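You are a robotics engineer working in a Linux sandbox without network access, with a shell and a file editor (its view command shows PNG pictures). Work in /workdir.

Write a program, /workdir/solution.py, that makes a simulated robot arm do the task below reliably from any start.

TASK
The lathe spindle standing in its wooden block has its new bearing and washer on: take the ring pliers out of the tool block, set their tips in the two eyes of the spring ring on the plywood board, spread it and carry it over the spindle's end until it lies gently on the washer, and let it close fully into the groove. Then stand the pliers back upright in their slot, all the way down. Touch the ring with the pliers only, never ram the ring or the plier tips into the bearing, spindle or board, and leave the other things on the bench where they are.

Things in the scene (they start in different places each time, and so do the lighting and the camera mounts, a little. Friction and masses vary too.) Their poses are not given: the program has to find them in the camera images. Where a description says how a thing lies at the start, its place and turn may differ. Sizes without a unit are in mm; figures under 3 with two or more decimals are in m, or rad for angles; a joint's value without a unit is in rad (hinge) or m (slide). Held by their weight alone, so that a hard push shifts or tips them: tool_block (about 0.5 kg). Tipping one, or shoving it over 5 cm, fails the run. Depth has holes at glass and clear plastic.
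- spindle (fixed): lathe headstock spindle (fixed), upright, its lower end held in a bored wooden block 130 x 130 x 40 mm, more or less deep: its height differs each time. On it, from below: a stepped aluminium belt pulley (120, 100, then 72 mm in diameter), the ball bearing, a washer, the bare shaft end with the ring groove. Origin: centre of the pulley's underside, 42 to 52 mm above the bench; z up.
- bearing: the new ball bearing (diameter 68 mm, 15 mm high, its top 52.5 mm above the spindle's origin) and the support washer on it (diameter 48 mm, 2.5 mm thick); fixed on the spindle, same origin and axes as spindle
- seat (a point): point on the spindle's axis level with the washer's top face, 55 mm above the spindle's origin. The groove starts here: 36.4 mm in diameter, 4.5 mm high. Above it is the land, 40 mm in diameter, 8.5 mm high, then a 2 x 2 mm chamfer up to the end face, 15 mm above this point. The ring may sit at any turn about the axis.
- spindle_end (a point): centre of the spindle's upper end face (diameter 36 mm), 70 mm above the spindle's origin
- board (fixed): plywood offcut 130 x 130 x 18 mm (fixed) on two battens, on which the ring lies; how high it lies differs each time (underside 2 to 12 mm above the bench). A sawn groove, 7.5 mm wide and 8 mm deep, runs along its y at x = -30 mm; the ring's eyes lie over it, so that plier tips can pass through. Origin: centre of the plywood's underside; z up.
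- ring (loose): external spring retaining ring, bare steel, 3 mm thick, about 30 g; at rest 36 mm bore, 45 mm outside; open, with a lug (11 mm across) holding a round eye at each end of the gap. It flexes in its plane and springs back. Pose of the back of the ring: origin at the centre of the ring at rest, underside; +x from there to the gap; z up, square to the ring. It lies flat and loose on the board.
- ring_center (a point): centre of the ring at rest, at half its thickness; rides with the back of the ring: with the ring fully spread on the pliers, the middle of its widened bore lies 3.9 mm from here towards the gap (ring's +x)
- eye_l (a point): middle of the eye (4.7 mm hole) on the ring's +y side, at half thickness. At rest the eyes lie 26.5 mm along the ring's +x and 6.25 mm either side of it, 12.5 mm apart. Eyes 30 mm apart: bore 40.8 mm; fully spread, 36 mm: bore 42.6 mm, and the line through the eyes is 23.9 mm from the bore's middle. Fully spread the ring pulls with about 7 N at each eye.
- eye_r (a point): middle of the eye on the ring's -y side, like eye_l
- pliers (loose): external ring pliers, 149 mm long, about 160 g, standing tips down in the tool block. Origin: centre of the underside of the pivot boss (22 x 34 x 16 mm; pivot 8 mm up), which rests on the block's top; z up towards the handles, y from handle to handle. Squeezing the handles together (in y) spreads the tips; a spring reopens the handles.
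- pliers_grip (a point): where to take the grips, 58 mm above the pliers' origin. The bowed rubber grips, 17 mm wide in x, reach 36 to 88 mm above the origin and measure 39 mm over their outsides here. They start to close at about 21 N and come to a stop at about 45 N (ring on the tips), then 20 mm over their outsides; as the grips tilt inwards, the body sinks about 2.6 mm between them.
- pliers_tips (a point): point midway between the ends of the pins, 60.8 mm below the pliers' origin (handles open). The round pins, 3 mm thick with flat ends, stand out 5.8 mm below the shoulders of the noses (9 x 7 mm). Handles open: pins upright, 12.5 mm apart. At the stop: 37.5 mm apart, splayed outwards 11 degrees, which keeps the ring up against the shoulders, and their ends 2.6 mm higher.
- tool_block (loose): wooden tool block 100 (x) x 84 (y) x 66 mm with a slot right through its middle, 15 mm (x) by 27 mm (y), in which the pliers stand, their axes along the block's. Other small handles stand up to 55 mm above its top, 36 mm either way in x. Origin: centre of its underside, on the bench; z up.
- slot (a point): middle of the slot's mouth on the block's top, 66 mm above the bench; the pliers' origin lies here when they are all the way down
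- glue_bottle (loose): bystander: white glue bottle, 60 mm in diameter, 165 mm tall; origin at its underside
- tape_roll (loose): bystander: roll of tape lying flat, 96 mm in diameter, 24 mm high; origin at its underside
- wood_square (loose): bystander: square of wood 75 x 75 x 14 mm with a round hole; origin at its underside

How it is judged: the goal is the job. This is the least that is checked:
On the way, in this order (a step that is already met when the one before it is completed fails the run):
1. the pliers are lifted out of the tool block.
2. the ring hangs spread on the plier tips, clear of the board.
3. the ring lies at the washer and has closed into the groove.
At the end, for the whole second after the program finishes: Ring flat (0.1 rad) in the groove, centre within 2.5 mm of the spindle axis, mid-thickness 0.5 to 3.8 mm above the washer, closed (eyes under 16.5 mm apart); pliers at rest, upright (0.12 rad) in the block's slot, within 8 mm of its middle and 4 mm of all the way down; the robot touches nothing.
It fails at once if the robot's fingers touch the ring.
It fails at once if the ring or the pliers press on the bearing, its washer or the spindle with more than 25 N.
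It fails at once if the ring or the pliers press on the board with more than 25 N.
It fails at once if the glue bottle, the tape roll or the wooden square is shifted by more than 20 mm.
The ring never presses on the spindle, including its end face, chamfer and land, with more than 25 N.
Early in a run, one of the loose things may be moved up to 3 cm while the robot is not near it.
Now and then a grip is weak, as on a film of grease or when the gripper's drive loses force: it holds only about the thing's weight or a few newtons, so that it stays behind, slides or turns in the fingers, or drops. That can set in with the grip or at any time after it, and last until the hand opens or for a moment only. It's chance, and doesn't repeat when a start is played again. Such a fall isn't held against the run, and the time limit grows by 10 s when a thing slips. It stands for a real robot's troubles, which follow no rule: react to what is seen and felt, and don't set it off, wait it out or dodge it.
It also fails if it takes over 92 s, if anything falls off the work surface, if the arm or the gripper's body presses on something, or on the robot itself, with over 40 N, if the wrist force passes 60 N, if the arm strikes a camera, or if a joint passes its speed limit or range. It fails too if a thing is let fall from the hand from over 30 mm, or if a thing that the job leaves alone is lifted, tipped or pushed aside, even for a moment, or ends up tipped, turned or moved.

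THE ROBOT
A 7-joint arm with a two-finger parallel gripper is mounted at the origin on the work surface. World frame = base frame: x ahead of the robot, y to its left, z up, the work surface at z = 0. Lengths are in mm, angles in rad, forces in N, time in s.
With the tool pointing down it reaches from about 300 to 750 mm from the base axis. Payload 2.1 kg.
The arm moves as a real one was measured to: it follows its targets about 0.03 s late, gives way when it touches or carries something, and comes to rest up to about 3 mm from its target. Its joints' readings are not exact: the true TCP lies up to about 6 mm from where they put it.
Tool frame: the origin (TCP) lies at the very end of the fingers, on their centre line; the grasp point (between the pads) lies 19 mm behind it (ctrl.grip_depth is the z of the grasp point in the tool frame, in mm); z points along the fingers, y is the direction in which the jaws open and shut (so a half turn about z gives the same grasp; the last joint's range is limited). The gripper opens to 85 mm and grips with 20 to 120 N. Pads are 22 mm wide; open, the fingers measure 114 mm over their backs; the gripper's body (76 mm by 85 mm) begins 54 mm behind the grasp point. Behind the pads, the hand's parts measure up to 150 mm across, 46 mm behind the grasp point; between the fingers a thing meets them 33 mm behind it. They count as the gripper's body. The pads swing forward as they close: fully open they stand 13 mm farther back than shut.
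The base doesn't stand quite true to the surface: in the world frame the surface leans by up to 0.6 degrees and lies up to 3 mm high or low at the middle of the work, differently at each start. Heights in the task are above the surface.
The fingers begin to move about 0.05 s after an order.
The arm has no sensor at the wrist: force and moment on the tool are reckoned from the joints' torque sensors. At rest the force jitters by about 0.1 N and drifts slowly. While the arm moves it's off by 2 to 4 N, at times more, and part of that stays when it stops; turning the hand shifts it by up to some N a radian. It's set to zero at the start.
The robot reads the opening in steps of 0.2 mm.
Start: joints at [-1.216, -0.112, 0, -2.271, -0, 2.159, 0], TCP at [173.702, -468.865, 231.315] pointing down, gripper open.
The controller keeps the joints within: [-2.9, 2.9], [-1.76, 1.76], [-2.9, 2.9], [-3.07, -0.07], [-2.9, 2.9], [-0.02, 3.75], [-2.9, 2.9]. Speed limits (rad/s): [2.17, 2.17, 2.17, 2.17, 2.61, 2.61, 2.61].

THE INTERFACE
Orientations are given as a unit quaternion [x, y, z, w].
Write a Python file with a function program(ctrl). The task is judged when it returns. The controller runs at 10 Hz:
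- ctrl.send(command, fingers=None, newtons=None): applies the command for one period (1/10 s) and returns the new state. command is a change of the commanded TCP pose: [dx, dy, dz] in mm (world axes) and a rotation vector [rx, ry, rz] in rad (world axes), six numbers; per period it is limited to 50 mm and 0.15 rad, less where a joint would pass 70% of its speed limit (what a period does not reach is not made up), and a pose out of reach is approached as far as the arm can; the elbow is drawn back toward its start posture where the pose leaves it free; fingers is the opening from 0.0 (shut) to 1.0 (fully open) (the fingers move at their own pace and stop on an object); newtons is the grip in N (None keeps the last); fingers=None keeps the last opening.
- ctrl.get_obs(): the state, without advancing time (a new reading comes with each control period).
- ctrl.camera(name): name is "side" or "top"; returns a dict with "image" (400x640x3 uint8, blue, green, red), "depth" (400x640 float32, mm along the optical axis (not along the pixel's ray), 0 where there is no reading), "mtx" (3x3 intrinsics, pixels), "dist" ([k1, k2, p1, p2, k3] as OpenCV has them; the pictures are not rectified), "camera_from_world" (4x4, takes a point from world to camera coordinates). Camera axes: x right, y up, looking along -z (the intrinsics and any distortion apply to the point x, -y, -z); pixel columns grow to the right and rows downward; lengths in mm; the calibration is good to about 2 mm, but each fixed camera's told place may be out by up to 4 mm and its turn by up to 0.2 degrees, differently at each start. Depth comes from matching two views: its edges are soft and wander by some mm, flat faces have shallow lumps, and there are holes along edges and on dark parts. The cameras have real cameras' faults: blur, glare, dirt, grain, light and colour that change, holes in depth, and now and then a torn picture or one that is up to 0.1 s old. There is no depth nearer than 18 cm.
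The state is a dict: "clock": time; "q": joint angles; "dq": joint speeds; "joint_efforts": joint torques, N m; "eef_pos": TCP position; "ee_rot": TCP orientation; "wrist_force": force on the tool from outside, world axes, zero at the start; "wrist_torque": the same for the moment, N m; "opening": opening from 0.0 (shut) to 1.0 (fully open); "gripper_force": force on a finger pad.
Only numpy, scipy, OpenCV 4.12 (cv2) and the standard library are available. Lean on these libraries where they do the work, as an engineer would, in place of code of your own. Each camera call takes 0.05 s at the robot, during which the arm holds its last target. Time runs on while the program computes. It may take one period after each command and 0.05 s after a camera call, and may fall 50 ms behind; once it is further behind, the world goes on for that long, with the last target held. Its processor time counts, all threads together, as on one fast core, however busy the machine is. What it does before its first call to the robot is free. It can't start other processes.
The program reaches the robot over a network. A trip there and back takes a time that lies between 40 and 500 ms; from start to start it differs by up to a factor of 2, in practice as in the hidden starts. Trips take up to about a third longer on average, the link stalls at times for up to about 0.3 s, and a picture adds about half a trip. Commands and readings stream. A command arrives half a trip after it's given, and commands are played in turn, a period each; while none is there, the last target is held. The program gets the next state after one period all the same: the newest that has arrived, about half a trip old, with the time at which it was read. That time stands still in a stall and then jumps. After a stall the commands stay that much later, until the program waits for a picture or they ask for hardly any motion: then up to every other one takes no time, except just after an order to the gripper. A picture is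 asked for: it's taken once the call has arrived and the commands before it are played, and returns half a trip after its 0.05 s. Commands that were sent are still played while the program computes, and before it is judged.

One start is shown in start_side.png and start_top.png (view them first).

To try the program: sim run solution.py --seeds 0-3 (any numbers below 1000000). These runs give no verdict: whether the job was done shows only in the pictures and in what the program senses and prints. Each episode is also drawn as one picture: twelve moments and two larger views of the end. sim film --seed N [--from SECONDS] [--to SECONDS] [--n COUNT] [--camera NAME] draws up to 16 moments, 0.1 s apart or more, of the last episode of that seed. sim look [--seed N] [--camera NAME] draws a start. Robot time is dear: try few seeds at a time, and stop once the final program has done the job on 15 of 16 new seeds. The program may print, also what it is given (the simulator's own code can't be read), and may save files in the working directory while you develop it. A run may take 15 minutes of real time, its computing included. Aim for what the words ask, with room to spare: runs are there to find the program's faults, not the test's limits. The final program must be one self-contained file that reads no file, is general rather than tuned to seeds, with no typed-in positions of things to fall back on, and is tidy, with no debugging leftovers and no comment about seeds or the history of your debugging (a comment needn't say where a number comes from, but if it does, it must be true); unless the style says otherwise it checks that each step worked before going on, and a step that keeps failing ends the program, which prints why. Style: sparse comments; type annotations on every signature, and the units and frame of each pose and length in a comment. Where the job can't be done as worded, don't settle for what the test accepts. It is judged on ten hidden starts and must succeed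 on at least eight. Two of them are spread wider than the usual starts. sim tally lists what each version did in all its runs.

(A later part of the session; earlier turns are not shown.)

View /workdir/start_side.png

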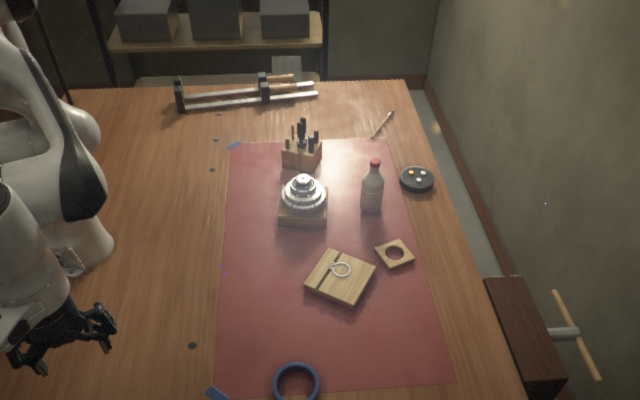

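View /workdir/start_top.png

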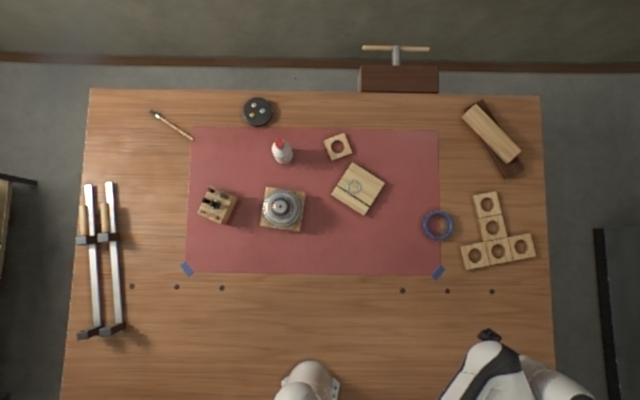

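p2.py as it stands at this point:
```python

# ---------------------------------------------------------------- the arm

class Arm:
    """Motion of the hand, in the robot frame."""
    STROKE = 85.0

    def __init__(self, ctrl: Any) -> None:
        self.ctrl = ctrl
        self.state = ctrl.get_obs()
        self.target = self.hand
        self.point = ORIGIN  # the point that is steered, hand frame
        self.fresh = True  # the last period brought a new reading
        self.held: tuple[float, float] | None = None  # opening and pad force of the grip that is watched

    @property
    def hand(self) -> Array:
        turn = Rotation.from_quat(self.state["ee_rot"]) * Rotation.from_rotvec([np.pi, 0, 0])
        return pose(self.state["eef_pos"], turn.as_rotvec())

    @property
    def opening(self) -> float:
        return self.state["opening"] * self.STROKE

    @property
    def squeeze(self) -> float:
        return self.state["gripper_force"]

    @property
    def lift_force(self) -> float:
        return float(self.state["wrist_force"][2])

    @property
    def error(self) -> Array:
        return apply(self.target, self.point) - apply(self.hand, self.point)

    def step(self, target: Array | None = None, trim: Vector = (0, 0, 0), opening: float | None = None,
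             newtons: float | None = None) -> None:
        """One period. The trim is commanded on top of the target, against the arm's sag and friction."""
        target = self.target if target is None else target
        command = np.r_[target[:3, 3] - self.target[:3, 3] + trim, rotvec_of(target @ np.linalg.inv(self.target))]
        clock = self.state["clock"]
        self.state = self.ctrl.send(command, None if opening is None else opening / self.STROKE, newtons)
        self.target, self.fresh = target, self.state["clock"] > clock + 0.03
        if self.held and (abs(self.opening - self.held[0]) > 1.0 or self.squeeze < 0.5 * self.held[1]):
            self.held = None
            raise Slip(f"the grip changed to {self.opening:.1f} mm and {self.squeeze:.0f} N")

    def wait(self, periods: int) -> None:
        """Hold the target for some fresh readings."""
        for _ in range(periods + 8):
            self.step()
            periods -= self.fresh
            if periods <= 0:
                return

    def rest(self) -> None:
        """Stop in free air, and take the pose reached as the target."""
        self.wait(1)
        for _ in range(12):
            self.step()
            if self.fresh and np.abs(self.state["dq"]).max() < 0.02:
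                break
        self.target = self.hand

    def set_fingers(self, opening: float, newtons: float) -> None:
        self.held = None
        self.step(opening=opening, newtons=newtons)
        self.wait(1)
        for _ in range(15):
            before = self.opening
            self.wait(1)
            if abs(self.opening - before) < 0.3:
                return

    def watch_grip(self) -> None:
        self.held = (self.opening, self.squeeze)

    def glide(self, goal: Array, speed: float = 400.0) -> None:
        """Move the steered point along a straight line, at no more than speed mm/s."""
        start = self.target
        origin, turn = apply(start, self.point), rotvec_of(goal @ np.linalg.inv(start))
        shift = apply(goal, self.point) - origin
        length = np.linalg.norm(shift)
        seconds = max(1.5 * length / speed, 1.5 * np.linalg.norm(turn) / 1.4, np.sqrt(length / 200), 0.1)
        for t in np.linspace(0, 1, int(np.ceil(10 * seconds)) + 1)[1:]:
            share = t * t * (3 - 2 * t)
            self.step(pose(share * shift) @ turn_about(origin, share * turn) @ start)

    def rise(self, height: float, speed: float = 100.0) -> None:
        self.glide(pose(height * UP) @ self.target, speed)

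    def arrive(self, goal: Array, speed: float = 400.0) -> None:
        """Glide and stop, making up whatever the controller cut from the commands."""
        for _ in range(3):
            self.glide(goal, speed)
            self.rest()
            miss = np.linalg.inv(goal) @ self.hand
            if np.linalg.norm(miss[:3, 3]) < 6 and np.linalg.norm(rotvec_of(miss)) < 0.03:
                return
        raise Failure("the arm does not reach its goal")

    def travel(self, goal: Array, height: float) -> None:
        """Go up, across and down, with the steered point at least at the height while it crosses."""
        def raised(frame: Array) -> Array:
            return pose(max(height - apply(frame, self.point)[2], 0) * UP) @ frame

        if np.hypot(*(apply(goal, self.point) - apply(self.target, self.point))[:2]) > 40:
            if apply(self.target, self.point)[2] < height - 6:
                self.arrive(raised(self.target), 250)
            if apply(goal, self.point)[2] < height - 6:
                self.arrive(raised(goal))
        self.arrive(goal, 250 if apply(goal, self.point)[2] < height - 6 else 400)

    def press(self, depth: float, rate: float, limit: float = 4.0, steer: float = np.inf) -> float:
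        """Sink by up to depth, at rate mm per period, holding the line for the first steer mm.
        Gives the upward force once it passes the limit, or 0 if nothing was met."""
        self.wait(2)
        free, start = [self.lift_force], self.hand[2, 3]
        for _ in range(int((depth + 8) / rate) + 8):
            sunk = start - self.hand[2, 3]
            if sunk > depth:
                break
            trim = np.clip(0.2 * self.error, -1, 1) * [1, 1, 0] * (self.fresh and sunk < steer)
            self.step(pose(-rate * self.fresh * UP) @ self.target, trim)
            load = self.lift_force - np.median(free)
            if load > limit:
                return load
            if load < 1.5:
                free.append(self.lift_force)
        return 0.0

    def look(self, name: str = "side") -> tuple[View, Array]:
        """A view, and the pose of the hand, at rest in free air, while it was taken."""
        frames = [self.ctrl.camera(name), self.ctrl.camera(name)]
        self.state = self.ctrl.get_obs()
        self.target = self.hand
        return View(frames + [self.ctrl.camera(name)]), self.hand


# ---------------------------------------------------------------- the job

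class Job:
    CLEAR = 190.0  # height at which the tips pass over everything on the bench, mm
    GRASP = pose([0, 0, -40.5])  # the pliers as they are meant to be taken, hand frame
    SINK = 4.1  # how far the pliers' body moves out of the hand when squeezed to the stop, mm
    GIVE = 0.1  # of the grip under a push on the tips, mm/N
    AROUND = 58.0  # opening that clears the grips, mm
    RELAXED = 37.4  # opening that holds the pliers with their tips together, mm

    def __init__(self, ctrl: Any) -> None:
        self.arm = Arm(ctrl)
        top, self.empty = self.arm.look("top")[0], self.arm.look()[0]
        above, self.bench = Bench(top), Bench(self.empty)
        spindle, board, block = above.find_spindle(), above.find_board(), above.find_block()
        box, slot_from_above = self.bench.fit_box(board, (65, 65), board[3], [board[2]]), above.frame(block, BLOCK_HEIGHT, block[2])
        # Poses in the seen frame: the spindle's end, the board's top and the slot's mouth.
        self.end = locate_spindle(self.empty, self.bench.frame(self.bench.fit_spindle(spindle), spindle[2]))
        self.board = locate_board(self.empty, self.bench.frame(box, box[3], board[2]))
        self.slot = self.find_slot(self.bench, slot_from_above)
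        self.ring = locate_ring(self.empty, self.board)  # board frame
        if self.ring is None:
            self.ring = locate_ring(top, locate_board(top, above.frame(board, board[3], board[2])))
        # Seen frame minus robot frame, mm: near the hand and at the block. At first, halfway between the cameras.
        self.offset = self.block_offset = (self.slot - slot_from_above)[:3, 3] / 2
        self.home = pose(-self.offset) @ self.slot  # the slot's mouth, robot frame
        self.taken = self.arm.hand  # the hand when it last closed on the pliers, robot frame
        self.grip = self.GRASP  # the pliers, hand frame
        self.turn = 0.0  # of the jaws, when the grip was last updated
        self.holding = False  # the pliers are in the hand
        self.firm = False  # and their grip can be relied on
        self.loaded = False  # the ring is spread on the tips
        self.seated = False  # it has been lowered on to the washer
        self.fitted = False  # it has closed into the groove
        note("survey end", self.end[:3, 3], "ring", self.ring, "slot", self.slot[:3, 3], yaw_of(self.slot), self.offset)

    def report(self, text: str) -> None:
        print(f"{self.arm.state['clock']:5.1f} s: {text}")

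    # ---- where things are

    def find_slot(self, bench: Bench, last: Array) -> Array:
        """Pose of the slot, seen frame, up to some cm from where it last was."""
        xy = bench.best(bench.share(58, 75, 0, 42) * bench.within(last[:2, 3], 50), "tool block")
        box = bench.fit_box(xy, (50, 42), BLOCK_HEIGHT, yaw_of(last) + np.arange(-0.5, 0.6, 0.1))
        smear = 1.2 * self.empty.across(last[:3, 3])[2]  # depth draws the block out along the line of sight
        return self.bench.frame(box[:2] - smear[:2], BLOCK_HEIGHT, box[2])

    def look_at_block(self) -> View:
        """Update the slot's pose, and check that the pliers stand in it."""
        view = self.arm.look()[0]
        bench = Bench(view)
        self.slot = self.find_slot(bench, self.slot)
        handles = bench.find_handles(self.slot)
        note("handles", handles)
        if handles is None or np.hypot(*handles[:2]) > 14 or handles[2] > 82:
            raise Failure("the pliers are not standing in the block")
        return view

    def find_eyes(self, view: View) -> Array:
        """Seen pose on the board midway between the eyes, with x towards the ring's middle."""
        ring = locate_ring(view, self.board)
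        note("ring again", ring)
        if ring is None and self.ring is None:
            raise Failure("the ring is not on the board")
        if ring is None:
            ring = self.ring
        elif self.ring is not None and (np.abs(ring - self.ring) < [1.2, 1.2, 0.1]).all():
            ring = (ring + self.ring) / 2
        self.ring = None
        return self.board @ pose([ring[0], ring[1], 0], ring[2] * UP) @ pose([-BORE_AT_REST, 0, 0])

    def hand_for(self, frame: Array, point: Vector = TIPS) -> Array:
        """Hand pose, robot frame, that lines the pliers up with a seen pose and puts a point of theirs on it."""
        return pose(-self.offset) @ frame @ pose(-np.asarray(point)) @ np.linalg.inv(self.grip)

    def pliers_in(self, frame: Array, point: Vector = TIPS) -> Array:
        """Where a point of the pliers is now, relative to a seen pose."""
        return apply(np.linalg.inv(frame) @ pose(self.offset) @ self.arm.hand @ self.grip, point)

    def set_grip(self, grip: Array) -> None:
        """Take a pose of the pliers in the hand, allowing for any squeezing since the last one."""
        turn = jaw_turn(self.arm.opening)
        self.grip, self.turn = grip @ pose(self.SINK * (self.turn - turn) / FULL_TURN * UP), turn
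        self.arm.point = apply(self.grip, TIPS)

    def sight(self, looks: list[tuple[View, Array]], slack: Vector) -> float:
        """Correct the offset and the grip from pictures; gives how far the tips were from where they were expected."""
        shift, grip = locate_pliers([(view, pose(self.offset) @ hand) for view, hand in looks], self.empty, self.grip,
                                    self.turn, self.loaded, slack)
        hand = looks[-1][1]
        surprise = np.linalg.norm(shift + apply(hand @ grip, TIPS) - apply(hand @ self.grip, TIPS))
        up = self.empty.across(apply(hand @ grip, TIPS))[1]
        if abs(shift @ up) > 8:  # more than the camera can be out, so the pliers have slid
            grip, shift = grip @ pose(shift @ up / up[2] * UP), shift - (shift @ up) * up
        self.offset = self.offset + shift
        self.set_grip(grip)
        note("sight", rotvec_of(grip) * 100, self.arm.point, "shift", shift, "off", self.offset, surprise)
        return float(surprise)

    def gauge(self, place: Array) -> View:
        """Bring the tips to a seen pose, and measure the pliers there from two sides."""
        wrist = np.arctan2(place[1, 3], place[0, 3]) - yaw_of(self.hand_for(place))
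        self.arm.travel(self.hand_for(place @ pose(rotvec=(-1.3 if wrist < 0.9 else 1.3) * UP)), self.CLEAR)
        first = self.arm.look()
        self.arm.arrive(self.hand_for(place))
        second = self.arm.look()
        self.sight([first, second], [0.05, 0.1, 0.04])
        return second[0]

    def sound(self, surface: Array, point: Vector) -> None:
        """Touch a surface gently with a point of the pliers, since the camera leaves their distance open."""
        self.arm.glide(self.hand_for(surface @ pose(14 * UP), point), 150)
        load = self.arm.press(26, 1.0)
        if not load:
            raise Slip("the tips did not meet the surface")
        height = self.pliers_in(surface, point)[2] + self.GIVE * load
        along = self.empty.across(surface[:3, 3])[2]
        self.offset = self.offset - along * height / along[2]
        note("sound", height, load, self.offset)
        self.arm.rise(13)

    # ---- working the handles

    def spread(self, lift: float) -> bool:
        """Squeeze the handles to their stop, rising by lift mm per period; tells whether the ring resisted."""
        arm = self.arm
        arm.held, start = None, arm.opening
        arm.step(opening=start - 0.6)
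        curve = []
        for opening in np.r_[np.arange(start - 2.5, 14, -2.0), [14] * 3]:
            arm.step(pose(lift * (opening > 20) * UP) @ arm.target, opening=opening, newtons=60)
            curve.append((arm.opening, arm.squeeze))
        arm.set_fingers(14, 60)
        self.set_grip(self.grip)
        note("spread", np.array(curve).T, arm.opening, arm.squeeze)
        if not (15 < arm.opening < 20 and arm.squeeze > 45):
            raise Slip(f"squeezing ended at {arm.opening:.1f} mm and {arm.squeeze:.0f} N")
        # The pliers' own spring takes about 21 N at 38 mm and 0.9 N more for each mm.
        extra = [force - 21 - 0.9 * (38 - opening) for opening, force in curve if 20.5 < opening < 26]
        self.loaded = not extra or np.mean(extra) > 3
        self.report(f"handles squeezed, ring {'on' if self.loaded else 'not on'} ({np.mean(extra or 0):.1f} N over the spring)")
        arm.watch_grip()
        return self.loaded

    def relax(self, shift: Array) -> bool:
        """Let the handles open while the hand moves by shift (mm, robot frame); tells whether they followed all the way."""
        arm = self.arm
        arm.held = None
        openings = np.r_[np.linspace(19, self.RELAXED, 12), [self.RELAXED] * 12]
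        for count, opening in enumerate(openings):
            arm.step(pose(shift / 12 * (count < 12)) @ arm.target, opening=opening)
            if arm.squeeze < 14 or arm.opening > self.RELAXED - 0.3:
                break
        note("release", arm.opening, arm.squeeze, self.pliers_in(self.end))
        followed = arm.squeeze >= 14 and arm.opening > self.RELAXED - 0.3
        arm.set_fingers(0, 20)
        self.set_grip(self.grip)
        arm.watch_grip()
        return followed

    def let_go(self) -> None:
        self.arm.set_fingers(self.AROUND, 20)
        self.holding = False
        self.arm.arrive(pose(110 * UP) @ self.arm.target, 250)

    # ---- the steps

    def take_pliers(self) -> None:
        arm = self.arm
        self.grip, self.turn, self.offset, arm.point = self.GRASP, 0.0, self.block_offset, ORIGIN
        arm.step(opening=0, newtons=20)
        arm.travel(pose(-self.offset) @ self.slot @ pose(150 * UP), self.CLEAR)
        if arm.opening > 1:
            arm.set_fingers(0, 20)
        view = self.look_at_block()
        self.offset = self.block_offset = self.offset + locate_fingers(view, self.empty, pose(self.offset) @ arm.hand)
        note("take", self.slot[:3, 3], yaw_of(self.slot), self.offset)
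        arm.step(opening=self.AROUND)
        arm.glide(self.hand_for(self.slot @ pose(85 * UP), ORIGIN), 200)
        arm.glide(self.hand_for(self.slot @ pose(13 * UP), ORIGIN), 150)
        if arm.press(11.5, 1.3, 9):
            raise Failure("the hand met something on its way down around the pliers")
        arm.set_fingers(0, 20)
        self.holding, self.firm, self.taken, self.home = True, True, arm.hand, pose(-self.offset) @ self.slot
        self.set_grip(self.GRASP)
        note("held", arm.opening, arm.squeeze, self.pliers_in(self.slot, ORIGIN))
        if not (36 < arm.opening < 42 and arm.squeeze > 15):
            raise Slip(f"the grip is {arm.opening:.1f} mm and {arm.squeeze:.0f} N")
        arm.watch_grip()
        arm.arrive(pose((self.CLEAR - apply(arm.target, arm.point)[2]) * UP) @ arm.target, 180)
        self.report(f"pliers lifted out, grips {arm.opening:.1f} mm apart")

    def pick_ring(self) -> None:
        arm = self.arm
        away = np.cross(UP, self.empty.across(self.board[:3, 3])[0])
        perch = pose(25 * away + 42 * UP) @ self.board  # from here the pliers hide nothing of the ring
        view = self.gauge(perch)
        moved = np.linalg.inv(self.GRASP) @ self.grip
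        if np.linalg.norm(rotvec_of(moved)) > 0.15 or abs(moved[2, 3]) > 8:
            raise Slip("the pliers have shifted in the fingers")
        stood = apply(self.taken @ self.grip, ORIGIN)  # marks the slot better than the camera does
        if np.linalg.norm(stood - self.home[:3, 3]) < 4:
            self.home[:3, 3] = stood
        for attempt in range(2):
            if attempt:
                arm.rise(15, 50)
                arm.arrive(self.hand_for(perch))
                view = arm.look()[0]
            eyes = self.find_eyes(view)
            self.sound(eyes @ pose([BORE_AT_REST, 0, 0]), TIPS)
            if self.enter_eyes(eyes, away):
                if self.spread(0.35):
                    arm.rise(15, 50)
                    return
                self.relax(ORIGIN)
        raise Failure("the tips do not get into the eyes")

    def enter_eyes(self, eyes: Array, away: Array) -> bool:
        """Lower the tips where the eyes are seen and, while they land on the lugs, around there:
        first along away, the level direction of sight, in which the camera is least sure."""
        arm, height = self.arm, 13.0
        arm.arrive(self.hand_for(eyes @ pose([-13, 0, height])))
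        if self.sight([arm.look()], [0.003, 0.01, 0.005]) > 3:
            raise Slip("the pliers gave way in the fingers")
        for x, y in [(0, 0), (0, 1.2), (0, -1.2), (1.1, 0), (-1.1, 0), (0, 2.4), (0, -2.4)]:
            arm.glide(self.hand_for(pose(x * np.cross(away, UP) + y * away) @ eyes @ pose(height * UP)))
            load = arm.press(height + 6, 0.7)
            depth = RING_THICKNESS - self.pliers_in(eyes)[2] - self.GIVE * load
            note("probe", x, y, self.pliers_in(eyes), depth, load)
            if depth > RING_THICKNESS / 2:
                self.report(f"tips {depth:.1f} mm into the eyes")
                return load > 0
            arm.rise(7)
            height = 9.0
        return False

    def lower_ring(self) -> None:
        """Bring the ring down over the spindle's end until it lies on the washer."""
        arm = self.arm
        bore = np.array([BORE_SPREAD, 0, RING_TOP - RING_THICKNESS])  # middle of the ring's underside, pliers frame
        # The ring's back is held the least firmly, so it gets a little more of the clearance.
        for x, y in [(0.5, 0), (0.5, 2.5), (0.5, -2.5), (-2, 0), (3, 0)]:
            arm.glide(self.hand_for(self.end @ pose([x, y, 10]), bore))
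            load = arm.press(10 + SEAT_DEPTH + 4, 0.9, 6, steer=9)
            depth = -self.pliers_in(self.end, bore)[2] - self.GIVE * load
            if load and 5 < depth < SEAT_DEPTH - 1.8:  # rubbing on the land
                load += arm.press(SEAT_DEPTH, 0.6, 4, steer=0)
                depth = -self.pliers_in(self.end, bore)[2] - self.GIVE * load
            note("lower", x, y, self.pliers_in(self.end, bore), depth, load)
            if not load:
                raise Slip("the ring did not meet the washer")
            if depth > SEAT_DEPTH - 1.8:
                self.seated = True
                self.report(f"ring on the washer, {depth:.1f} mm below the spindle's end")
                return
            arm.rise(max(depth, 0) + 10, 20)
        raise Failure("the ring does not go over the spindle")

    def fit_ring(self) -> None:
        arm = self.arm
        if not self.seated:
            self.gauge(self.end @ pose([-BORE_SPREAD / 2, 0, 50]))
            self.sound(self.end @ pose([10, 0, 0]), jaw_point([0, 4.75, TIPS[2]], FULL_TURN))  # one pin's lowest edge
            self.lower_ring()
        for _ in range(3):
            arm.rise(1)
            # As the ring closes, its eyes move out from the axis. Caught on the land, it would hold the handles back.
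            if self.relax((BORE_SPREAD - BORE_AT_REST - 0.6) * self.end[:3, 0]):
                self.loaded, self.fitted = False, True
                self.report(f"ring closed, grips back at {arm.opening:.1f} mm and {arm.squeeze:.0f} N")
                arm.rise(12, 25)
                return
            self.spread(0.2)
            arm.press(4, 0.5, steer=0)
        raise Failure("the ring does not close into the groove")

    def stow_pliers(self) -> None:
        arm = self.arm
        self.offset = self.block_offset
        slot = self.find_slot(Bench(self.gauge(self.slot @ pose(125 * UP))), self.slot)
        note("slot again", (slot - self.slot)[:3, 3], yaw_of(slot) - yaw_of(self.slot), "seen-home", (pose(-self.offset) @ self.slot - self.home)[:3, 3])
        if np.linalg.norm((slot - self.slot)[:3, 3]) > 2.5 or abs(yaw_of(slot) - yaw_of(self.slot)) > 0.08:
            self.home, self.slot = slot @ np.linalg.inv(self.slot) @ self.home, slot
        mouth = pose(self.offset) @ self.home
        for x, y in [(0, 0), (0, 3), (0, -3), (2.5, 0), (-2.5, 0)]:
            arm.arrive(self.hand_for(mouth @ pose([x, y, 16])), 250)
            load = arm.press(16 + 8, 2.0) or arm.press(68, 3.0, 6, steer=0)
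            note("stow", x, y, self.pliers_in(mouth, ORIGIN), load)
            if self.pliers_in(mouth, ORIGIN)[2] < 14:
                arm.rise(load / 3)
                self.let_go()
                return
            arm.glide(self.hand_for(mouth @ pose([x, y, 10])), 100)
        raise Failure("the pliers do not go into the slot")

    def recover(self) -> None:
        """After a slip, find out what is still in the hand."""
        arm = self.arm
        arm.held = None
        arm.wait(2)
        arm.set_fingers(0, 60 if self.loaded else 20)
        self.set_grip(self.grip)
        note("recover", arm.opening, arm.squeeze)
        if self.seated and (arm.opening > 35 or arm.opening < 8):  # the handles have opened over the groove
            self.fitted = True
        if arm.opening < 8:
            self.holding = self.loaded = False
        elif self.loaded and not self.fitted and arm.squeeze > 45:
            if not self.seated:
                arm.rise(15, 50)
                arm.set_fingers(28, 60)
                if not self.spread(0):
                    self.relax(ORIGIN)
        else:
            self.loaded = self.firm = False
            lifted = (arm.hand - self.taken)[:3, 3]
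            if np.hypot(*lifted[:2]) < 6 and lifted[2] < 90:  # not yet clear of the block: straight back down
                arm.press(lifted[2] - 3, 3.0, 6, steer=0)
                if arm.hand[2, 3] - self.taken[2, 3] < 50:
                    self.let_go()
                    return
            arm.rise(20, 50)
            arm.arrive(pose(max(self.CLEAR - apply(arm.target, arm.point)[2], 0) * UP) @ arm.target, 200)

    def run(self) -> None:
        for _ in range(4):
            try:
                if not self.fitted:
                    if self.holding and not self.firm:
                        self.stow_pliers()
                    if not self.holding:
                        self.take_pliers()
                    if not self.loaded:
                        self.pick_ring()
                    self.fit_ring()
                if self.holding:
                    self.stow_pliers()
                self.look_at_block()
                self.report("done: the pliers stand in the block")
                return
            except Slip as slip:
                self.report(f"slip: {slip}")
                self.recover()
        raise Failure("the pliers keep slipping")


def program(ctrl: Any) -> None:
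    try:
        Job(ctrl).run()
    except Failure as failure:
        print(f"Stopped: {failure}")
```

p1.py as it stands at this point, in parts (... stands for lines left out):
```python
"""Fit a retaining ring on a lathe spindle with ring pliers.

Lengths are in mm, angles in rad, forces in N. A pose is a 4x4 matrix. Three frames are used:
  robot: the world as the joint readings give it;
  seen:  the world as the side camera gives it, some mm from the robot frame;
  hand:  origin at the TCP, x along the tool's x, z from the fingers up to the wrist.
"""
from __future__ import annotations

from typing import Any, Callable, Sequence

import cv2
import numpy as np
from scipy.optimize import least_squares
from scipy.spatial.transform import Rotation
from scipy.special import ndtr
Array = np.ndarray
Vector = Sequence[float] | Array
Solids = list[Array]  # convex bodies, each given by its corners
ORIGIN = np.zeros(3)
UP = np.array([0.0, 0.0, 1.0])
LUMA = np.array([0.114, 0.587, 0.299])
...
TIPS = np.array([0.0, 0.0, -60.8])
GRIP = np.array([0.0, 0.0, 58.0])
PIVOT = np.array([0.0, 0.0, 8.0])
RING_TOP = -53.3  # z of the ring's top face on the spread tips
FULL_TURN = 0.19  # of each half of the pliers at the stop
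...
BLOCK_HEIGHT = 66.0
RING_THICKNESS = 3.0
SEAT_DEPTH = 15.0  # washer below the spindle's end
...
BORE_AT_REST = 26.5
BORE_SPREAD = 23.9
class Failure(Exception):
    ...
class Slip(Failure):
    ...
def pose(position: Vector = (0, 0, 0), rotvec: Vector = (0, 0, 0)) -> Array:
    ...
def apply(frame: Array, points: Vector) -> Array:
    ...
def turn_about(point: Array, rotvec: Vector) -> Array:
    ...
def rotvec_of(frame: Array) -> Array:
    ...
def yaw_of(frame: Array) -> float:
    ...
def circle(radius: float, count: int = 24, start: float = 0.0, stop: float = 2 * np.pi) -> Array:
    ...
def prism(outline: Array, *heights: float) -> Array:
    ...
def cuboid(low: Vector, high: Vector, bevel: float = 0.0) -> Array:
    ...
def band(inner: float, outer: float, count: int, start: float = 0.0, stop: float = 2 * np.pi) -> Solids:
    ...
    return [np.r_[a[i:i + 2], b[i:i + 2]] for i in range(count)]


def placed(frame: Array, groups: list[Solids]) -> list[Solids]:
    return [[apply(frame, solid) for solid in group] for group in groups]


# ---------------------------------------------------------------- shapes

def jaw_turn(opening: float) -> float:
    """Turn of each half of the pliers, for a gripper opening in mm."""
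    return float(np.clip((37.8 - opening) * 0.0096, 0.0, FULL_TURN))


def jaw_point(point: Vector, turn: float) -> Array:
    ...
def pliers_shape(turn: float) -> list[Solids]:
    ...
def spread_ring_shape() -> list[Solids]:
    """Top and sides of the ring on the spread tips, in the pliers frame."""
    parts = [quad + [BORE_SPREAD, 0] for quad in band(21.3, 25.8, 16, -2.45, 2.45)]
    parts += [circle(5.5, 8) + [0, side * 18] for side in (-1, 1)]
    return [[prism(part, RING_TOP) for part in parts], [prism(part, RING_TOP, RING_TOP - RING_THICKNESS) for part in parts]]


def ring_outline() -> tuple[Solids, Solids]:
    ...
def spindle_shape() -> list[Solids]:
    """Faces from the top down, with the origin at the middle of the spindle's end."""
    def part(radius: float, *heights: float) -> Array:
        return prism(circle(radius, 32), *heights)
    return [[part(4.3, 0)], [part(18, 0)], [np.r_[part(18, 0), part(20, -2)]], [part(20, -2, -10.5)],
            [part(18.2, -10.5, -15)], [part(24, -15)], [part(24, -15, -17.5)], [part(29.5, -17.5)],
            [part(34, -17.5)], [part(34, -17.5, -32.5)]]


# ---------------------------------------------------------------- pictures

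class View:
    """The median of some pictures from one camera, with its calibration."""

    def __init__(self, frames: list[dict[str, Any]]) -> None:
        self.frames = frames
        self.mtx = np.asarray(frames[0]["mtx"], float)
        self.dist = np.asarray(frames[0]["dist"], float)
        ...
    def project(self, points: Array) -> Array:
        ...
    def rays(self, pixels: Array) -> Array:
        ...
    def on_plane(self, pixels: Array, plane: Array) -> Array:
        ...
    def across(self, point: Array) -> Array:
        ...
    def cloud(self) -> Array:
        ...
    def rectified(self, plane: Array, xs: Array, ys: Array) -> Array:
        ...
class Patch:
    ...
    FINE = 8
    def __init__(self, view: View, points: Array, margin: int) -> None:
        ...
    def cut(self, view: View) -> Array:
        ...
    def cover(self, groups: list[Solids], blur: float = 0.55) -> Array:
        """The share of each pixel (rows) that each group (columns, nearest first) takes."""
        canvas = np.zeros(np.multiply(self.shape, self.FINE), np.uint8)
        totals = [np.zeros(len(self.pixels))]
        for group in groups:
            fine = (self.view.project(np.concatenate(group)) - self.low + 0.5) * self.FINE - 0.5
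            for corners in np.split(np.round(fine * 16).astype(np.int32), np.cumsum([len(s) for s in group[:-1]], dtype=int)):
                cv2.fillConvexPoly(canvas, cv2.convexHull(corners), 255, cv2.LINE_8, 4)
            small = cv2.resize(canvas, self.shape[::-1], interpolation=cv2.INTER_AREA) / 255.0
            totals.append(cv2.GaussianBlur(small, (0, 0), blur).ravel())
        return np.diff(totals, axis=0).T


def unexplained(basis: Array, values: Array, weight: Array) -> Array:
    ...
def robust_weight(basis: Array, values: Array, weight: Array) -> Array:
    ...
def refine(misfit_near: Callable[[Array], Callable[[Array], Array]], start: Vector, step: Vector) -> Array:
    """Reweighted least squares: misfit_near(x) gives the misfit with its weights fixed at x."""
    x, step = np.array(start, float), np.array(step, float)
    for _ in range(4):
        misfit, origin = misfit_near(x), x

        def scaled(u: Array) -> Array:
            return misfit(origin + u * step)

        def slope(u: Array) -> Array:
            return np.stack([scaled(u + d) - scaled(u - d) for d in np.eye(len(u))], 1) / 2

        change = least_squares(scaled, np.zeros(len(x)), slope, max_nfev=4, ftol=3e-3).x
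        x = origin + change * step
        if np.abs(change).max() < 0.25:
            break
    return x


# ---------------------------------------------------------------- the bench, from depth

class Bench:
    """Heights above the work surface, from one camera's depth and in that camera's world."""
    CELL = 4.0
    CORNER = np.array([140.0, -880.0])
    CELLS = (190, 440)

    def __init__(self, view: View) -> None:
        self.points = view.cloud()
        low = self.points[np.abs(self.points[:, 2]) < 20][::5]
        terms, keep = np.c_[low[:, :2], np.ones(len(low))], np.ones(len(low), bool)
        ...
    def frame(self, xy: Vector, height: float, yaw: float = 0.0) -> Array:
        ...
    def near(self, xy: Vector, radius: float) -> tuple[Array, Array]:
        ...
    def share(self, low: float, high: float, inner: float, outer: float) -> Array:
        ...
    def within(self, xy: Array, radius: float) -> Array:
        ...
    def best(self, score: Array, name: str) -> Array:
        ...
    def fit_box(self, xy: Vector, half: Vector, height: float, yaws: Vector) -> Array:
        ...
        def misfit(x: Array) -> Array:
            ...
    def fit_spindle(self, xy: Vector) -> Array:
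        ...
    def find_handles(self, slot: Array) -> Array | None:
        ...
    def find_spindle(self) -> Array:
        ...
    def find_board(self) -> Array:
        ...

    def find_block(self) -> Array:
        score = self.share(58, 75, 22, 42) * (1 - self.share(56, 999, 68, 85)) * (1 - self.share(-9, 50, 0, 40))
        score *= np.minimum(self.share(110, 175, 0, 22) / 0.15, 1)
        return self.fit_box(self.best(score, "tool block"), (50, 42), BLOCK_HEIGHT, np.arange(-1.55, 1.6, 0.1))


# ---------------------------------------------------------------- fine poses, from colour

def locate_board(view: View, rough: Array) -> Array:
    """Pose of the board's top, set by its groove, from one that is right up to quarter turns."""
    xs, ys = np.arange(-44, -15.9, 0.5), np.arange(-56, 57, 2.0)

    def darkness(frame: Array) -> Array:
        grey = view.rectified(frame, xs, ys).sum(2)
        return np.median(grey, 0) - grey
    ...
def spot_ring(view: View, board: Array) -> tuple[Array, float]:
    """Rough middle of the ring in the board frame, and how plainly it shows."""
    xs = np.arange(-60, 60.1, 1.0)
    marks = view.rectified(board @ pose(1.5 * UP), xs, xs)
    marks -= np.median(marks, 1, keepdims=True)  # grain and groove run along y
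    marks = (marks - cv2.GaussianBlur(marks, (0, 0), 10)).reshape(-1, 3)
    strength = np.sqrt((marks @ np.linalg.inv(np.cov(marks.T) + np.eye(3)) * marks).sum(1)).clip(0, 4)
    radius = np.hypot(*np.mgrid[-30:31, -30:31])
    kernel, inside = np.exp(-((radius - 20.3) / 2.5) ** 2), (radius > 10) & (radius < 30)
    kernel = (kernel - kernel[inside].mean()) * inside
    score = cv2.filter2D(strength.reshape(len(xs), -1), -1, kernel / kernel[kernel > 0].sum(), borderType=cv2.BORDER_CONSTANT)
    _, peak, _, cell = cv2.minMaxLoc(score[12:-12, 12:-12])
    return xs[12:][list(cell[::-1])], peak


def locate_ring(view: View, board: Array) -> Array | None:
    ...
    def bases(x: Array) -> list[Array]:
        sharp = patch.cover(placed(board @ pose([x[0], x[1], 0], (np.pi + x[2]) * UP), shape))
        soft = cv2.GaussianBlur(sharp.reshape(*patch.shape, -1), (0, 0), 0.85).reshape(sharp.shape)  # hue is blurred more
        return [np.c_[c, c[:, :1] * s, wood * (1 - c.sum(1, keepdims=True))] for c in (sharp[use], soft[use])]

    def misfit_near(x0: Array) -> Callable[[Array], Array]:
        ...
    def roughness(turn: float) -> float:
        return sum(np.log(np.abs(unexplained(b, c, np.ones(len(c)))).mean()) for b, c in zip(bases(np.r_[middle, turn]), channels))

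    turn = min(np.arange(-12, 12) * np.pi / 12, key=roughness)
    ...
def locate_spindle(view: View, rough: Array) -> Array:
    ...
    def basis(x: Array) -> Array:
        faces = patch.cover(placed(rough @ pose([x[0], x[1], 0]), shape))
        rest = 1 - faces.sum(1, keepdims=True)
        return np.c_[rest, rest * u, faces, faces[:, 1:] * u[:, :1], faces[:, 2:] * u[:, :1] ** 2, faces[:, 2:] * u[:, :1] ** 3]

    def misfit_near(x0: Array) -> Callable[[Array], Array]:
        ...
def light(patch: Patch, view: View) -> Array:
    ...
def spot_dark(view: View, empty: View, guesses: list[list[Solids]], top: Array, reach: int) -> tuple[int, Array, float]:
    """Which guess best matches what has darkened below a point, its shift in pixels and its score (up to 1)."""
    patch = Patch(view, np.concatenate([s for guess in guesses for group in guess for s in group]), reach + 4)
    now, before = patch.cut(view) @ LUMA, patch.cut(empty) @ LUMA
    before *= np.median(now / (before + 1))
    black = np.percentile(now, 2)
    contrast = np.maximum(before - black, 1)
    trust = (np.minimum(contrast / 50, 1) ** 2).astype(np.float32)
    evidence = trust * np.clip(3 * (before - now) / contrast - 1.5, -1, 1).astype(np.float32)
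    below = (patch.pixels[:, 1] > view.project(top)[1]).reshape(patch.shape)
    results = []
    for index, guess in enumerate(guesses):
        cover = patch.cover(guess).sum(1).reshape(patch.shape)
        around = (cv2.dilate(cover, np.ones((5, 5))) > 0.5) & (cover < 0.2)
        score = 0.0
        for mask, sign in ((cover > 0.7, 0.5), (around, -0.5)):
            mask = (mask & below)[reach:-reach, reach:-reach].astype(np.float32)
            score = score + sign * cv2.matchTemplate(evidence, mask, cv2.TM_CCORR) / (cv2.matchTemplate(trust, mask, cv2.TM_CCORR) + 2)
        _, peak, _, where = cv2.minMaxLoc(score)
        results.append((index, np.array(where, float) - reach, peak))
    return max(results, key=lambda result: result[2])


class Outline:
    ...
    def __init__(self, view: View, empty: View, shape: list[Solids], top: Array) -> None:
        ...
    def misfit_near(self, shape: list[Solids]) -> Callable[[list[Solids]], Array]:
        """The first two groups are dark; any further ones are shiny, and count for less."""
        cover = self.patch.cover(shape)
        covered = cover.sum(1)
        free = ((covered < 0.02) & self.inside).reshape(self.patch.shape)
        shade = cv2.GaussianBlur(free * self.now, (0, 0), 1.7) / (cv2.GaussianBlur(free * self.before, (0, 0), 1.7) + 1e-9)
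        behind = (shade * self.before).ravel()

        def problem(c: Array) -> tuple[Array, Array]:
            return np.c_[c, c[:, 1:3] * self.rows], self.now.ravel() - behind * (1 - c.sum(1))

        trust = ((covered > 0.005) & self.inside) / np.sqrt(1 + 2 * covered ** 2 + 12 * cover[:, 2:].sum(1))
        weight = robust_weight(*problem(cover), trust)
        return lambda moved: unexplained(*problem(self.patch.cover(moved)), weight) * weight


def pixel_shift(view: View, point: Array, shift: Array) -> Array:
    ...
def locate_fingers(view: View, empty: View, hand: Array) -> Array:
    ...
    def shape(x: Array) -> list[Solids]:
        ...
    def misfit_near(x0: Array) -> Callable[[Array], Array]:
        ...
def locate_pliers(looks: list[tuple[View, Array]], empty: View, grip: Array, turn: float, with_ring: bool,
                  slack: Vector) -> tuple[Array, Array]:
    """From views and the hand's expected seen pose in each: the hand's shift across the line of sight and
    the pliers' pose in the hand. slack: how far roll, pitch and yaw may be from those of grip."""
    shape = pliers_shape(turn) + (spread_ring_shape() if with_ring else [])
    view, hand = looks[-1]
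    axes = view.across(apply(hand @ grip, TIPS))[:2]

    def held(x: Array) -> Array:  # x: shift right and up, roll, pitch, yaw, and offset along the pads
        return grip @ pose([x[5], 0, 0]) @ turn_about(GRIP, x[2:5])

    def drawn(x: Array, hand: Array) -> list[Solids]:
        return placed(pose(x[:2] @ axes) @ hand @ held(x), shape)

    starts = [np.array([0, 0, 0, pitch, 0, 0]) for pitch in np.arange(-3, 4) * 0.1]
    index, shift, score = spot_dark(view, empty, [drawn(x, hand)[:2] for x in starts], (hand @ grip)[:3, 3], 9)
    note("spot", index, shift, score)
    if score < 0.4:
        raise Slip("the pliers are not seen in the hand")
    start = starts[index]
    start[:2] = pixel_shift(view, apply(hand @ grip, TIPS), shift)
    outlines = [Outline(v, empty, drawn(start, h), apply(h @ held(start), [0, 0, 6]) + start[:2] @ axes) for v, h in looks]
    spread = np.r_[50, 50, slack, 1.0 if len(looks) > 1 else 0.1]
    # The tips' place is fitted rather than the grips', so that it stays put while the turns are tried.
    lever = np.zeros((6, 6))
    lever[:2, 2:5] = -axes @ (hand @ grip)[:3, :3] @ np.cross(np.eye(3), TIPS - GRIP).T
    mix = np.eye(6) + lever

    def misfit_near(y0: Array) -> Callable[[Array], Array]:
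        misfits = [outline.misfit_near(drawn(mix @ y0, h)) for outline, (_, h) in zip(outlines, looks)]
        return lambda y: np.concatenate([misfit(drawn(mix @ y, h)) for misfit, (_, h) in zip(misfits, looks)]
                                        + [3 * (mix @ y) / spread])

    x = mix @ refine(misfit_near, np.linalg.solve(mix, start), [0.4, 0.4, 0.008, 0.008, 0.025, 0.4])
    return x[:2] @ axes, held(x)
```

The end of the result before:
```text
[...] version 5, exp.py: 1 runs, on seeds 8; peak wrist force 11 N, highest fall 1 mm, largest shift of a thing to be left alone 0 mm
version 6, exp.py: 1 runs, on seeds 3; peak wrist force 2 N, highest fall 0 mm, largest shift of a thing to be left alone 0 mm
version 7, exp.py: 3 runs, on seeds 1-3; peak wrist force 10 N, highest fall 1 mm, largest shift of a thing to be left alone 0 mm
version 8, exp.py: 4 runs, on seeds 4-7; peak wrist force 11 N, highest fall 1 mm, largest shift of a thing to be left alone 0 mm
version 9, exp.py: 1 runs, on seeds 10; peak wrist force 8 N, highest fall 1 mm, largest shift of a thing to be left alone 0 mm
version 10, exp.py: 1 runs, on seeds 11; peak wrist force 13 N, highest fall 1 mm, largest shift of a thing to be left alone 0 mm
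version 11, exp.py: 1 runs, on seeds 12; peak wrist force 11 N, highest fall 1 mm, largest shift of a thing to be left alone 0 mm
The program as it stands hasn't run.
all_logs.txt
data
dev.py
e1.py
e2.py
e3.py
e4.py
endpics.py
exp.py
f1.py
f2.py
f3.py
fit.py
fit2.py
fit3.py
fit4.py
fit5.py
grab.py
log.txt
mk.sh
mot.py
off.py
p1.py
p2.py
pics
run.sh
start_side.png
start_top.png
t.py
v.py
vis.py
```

```bash
cd /workdir && python3 - <<'EOF'
import re
p=open('p2.py').read()
def rep(a,b):
    global p
    assert p.count(a)==1,(a,p.count(a))
    p=p.replace(a,b)
rep("""        arm.glide(self.hand_for(self.slot @ pose(13 * UP), ORIGIN), 150)
        if arm.press(11.5, 1.3, 9):""","""        arm.arrive(self.hand_for(self.slot @ pose(13 * UP), ORIGIN), 150)
        if arm.press(self.pliers_in(self.slot, ORIGIN)[2] - 1.5, 1.3, 9):""")
rep("""        stood = apply(self.taken @ self.grip, ORIGIN)  # marks the slot better than the camera does
        if np.linalg.norm(stood - self.home[:3, 3]) < 4:""","""        stood = apply(self.taken @ self.grip, ORIGIN)  # robot frame; marks the slot better than the camera does
        if (np.abs(stood - self.home[:3, 3]) < [4, 4, 7]).all():""")
rep("np.mean(extra) > 3","np.mean(extra) > 2.5")
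open('p2.py','w').write(p)
EOF
cat > build.sh <<'EOF'
#!/bin/bash
cat p1.py p2.py | grep -v '^ *note(' > solution.py
EOF
chmod +x build.sh; ./build.sh; awk 'length>120{print FILENAME": "FNR": "length}' solution.py; python3 -m pyflakes solution.py; wc solution.py; grep -h "held\|END" all_logs.txt | tail -30
```

```text
solution.py: 123: 124
solution.py: 211: 126
solution.py: 366: 126
solution.py: 390: 122
solution.py: 398: 131
solution.py: 414: 128
solution.py: 446: 135
solution.py: 466: 123
solution.py: 522: 123
solution.py: 692: 132
solution.py: 812: 128
solution.py: 817: 124
 1014  6304 50470 solution.py
    6.1 held 38.054
    22.4 held 38.054
    9.1 held 38.054 21.735 [ 0.44 -0.42  0.05]
    59.4 END
    10.1 held 38.054 20.986 [ 0.39 -0.32 -0.12]
    63.7 END
    8.9 held 38.054 21.259 [ 0.22 -0.33 -1.15]
    59.1 END
    9.1 held 38.274 22.046 [ 0.45 -0.56 -0.43]
    58.8 END
    8.3 held 38.054 21.339 [ 0.3  -0.45  0.09]
    61.9 END
    8.6 held 38.054 21.785 [ 0.24 -0.76 -0.9 ]
    62.0 END
    8.0 held 38.054 21.552 [ 0.2  -0.47  0.11]
    56.0 END
    8.0 held 38.054 21.432 [ 0.43 -0.25 -4.06]
    71.3 END
    8.3 held 38.054 21.088 [ 0.26  0.08 -1.19]
    63.5 END
    7.6 held 38.054 20.855 [ 0.31 -0.25 -1.08]
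    15.6 held 38.054 21.285 [ 0.23  0.02 -1.57]
    68.5 END
```

```bash
cd /workdir && python3 - <<'EOF'
def edit(fn,pairs):
    p=open(fn).read()
    for a,b in pairs:
        assert p.count(a)==1,(a,p.count(a))
        p=p.replace(a,b)
    open(fn,'w').write(p)
edit('p1.py',[
("""Lengths are in mm, angles in rad, forces in N. A pose is a 4x4 matrix. Three frames are used:
  robot: the world as the joint readings give it;
  seen:  the world as the side camera gives it, some mm from the robot frame;
  hand:  origin at the TCP, x along the tool's x, z from the fingers up to the wrist.
""","""Lengths are in mm, angles in rad, forces in N. A pose is a 4x4 matrix. The frames are:
  robot:  the world as the joint readings give it;
  seen:   the world as a camera gives it (the side camera, unless said otherwise), some mm from the robot frame;
  hand:   origin at the TCP, x along the tool's x, z from the fingers up to the wrist;
  pliers: origin under the pivot boss, y from handle to handle, z towards the handles;
  board:  origin in the middle of the board's top, y along its groove, z up.
"""),
("""    return [[prism(part, RING_TOP) for part in parts], [prism(part, RING_TOP, RING_TOP - RING_THICKNESS) for part in parts]]
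""","""    return [[prism(part, RING_TOP) for part in parts],
            [prism(part, RING_TOP, RING_TOP - RING_THICKNESS) for part in parts]]
"""),
("""            for corners in np.split(np.round(fine * 16).astype(np.int32), np.cumsum([len(s) for s in group[:-1]], dtype=int)):
""","""            ends = np.cumsum([len(solid) for solid in group[:-1]], dtype=int)
            for corners in np.split(np.round(fine * 16).astype(np.int32), ends):
"""),
("""    score = cv2.filter2D(strength.reshape(len(xs), -1), -1, kernel / kernel[kernel > 0].sum(), borderType=cv2.BORDER_CONSTANT)
""","""    kernel /= kernel[kernel > 0].sum()
    score = cv2.filter2D(strength.reshape(len(xs), -1), -1, kernel, borderType=cv2.BORDER_CONSTANT)
"""),
("""        soft = cv2.GaussianBlur(sharp.reshape(*patch.shape, -1), (0, 0), 0.85).reshape(sharp.shape)  # hue is blurred more
""","""        # The camera blurs hue more than brightness.
        soft = cv2.GaussianBlur(sharp.reshape(*patch.shape, -1), (0, 0), 0.85).reshape(sharp.shape)
"""),
("""        return sum(np.log(np.abs(unexplained(b, c, np.ones(len(c)))).mean()) for b, c in zip(bases(np.r_[middle, turn]), channels))
""","""        return sum(np.log(np.abs(unexplained(b, c, np.ones(len(c)))).mean())
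                   for b, c in zip(bases(np.r_[middle, turn]), channels))
"""),
("""        return np.c_[rest, rest * u, faces, faces[:, 1:] * u[:, :1], faces[:, 2:] * u[:, :1] ** 2, faces[:, 2:] * u[:, :1] ** 3]
""","""        return np.c_[rest, rest * u, faces, faces[:, 1:] * u[:, :1],
                     faces[:, 2:] * u[:, :1] ** 2, faces[:, 2:] * u[:, :1] ** 3]
"""),
("""            score = score + sign * cv2.matchTemplate(evidence, mask, cv2.TM_CCORR) / (cv2.matchTemplate(trust, mask, cv2.TM_CCORR) + 2)
""","""            dark, total = (cv2.matchTemplate(layer, mask, cv2.TM_CCORR) for layer in (evidence, trust))
            score = score + sign * dark / (total + 2)
"""),
("""        shade = cv2.GaussianBlur(free * self.now, (0, 0), 1.7) / (cv2.GaussianBlur(free * self.before, (0, 0), 1.7) + 1e-9)
        behind = (shade * self.before).ravel()
""","""        now, before = (cv2.GaussianBlur(free * layer, (0, 0), 1.7) for layer in (self.now, self.before))
        behind = (now / (before + 1e-9) * self.before).ravel()
"""),
("""    outlines = [Outline(v, empty, drawn(start, h), apply(h @ held(start), [0, 0, 6]) + start[:2] @ axes) for v, h in looks]
""","""    outlines = [Outline(v, empty, drawn(start, h), apply(h @ held(start), [0, 0, 6]) + start[:2] @ axes)
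                for v, h in looks]
"""),
("# ---------------------------------------------------------------- shapes\n","# ---------------------------------------------------------------- shapes, mm\n"),
("# ---------------------------------------------------------------- pictures\n","# ---------------------------------------------------------------- pictures\n# Points, poses and shapes are in mm, in the seen frame of the camera that took the view.\n"),
("# ---------------------------------------------------------------- fine poses, from colour\n","# ---------------------------------------------------------------- fine poses, from colour\n# Points, poses and shapes are in mm, in the seen frame of the view, unless said otherwise.\n"),
('''    """Heights above the work surface, from one camera's depth and in that camera's world."""
    CELL = 4.0
    CORNER = np.array([140.0, -880.0])
''','''    """Heights (mm) above the work surface, from one camera's depth; places (mm) are in that camera's seen frame."""
    CELL = 4.0  # mm
    CORNER = np.array([140.0, -880.0])  # of the mapped area, mm
'''),
('''    """Faces from the top down, with the origin at the middle of the spindle's end."""''','''    """Faces from the top down, in a frame at the middle of the spindle's end with z up."""'''),
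('''    """From views and the hand's expected seen pose in each: the hand's shift across the line of sight and
    the pliers' pose in the hand. slack: how far roll, pitch and yaw may be from those of grip."""''',
'''    """From views and the hand's expected seen pose in each: the hand's shift across the line of sight and the
    pliers' pose in the hand frame. slack: how far roll, pitch and yaw may be from those of grip, the expected pose."""'''),
])
edit('p2.py',[
("""        box, slot_from_above = self.bench.fit_box(board, (65, 65), board[3], [board[2]]), above.frame(block, BLOCK_HEIGHT, block[2])
""","""        slot_from_above = above.frame(block, BLOCK_HEIGHT, block[2])  # top camera's seen frame
        box = self.bench.fit_box(board, (65, 65), board[3], [board[2]])
"""),
("""        perch = pose(25 * away + 42 * UP) @ self.board  # from here the pliers hide nothing of the ring
""","""        perch = pose(25 * away + 42 * UP) @ self.board  # seen frame; from here the pliers hide nothing of the ring
"""),
('''    """Motion of the hand, in the robot frame."""
    STROKE = 85.0
''','''    """Motion of the hand. Poses, shifts and heights are in mm in the robot frame, openings in mm."""
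    STROKE = 85.0  # mm
'''),
("""class Job:
    CLEAR""",'''class Job:
    """The steps of the task. Lengths are in mm; poses passed to the methods are in the seen frame."""
    CLEAR'''),
("""        mouth = pose(self.offset) @ self.home
""","""        mouth = pose(self.offset) @ self.home  # seen frame
"""),
('''        """Take a pose of the pliers in the hand, allowing for any squeezing since the last one."""''','''        """Take a pose of the pliers in the hand frame, allowing for any squeezing since the last one."""'''),
("""            lifted = (arm.hand - self.taken)[:3, 3]
""","""            lifted = (arm.hand - self.taken)[:3, 3]  # robot frame
"""),
])
EOF
./build.sh; awk 'length>120{print FNR": "$0}' solution.py; python3 - <<'EOF'
import ast
t=ast.parse(open('/workdir/solution.py').read())
for n in ast.walk(t):
    if isinstance(n,ast.FunctionDef):
        if n.returns is None or any(a.annotation is None and a.arg!='self' for a in n.args.args): print('unannotated',n.name)
names=[n.id for n in ast.walk(t) if isinstance(n,ast.Name) and isinstance(n.ctx,ast.Load)]+[n.attr for n in ast.walk(t) if isinstance(n,ast.Attribute) and isinstance(n.ctx,ast.Load)]
for n in ast.walk(t):
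    if isinstance(n,ast.FunctionDef) and n.name not in names: print('unused fn',n.name)
    if isinstance(n,ast.Name) and isinstance(n.ctx,ast.Store) and n.id not in names: print('unused',n.id)
    if isinstance(n,ast.Attribute) and isinstance(n.ctx,ast.Store) and n.attr not in names: print('unused attr',n.attr)
EOF
```

```text
826:         self.report(f"handles squeezed, ring {'on' if self.loaded else 'not on'} ({np.mean(extra or 0):.1f} N over the spring)")
831:         """Let the handles open while the hand moves by shift (mm, robot frame); tells whether they followed all the way."""
unused fn program
unused fn __init__
unused fn __init__
unused fn __init__
unused fn __init__
unused fn __init__
unused fn __init__
unused _
unused _
unused _
unused _
unused _
unused _
unused _
unused _
unused _
unused _
unused _
unused _
unused _
unused _
unused _
unused _
unused _
unused _
```

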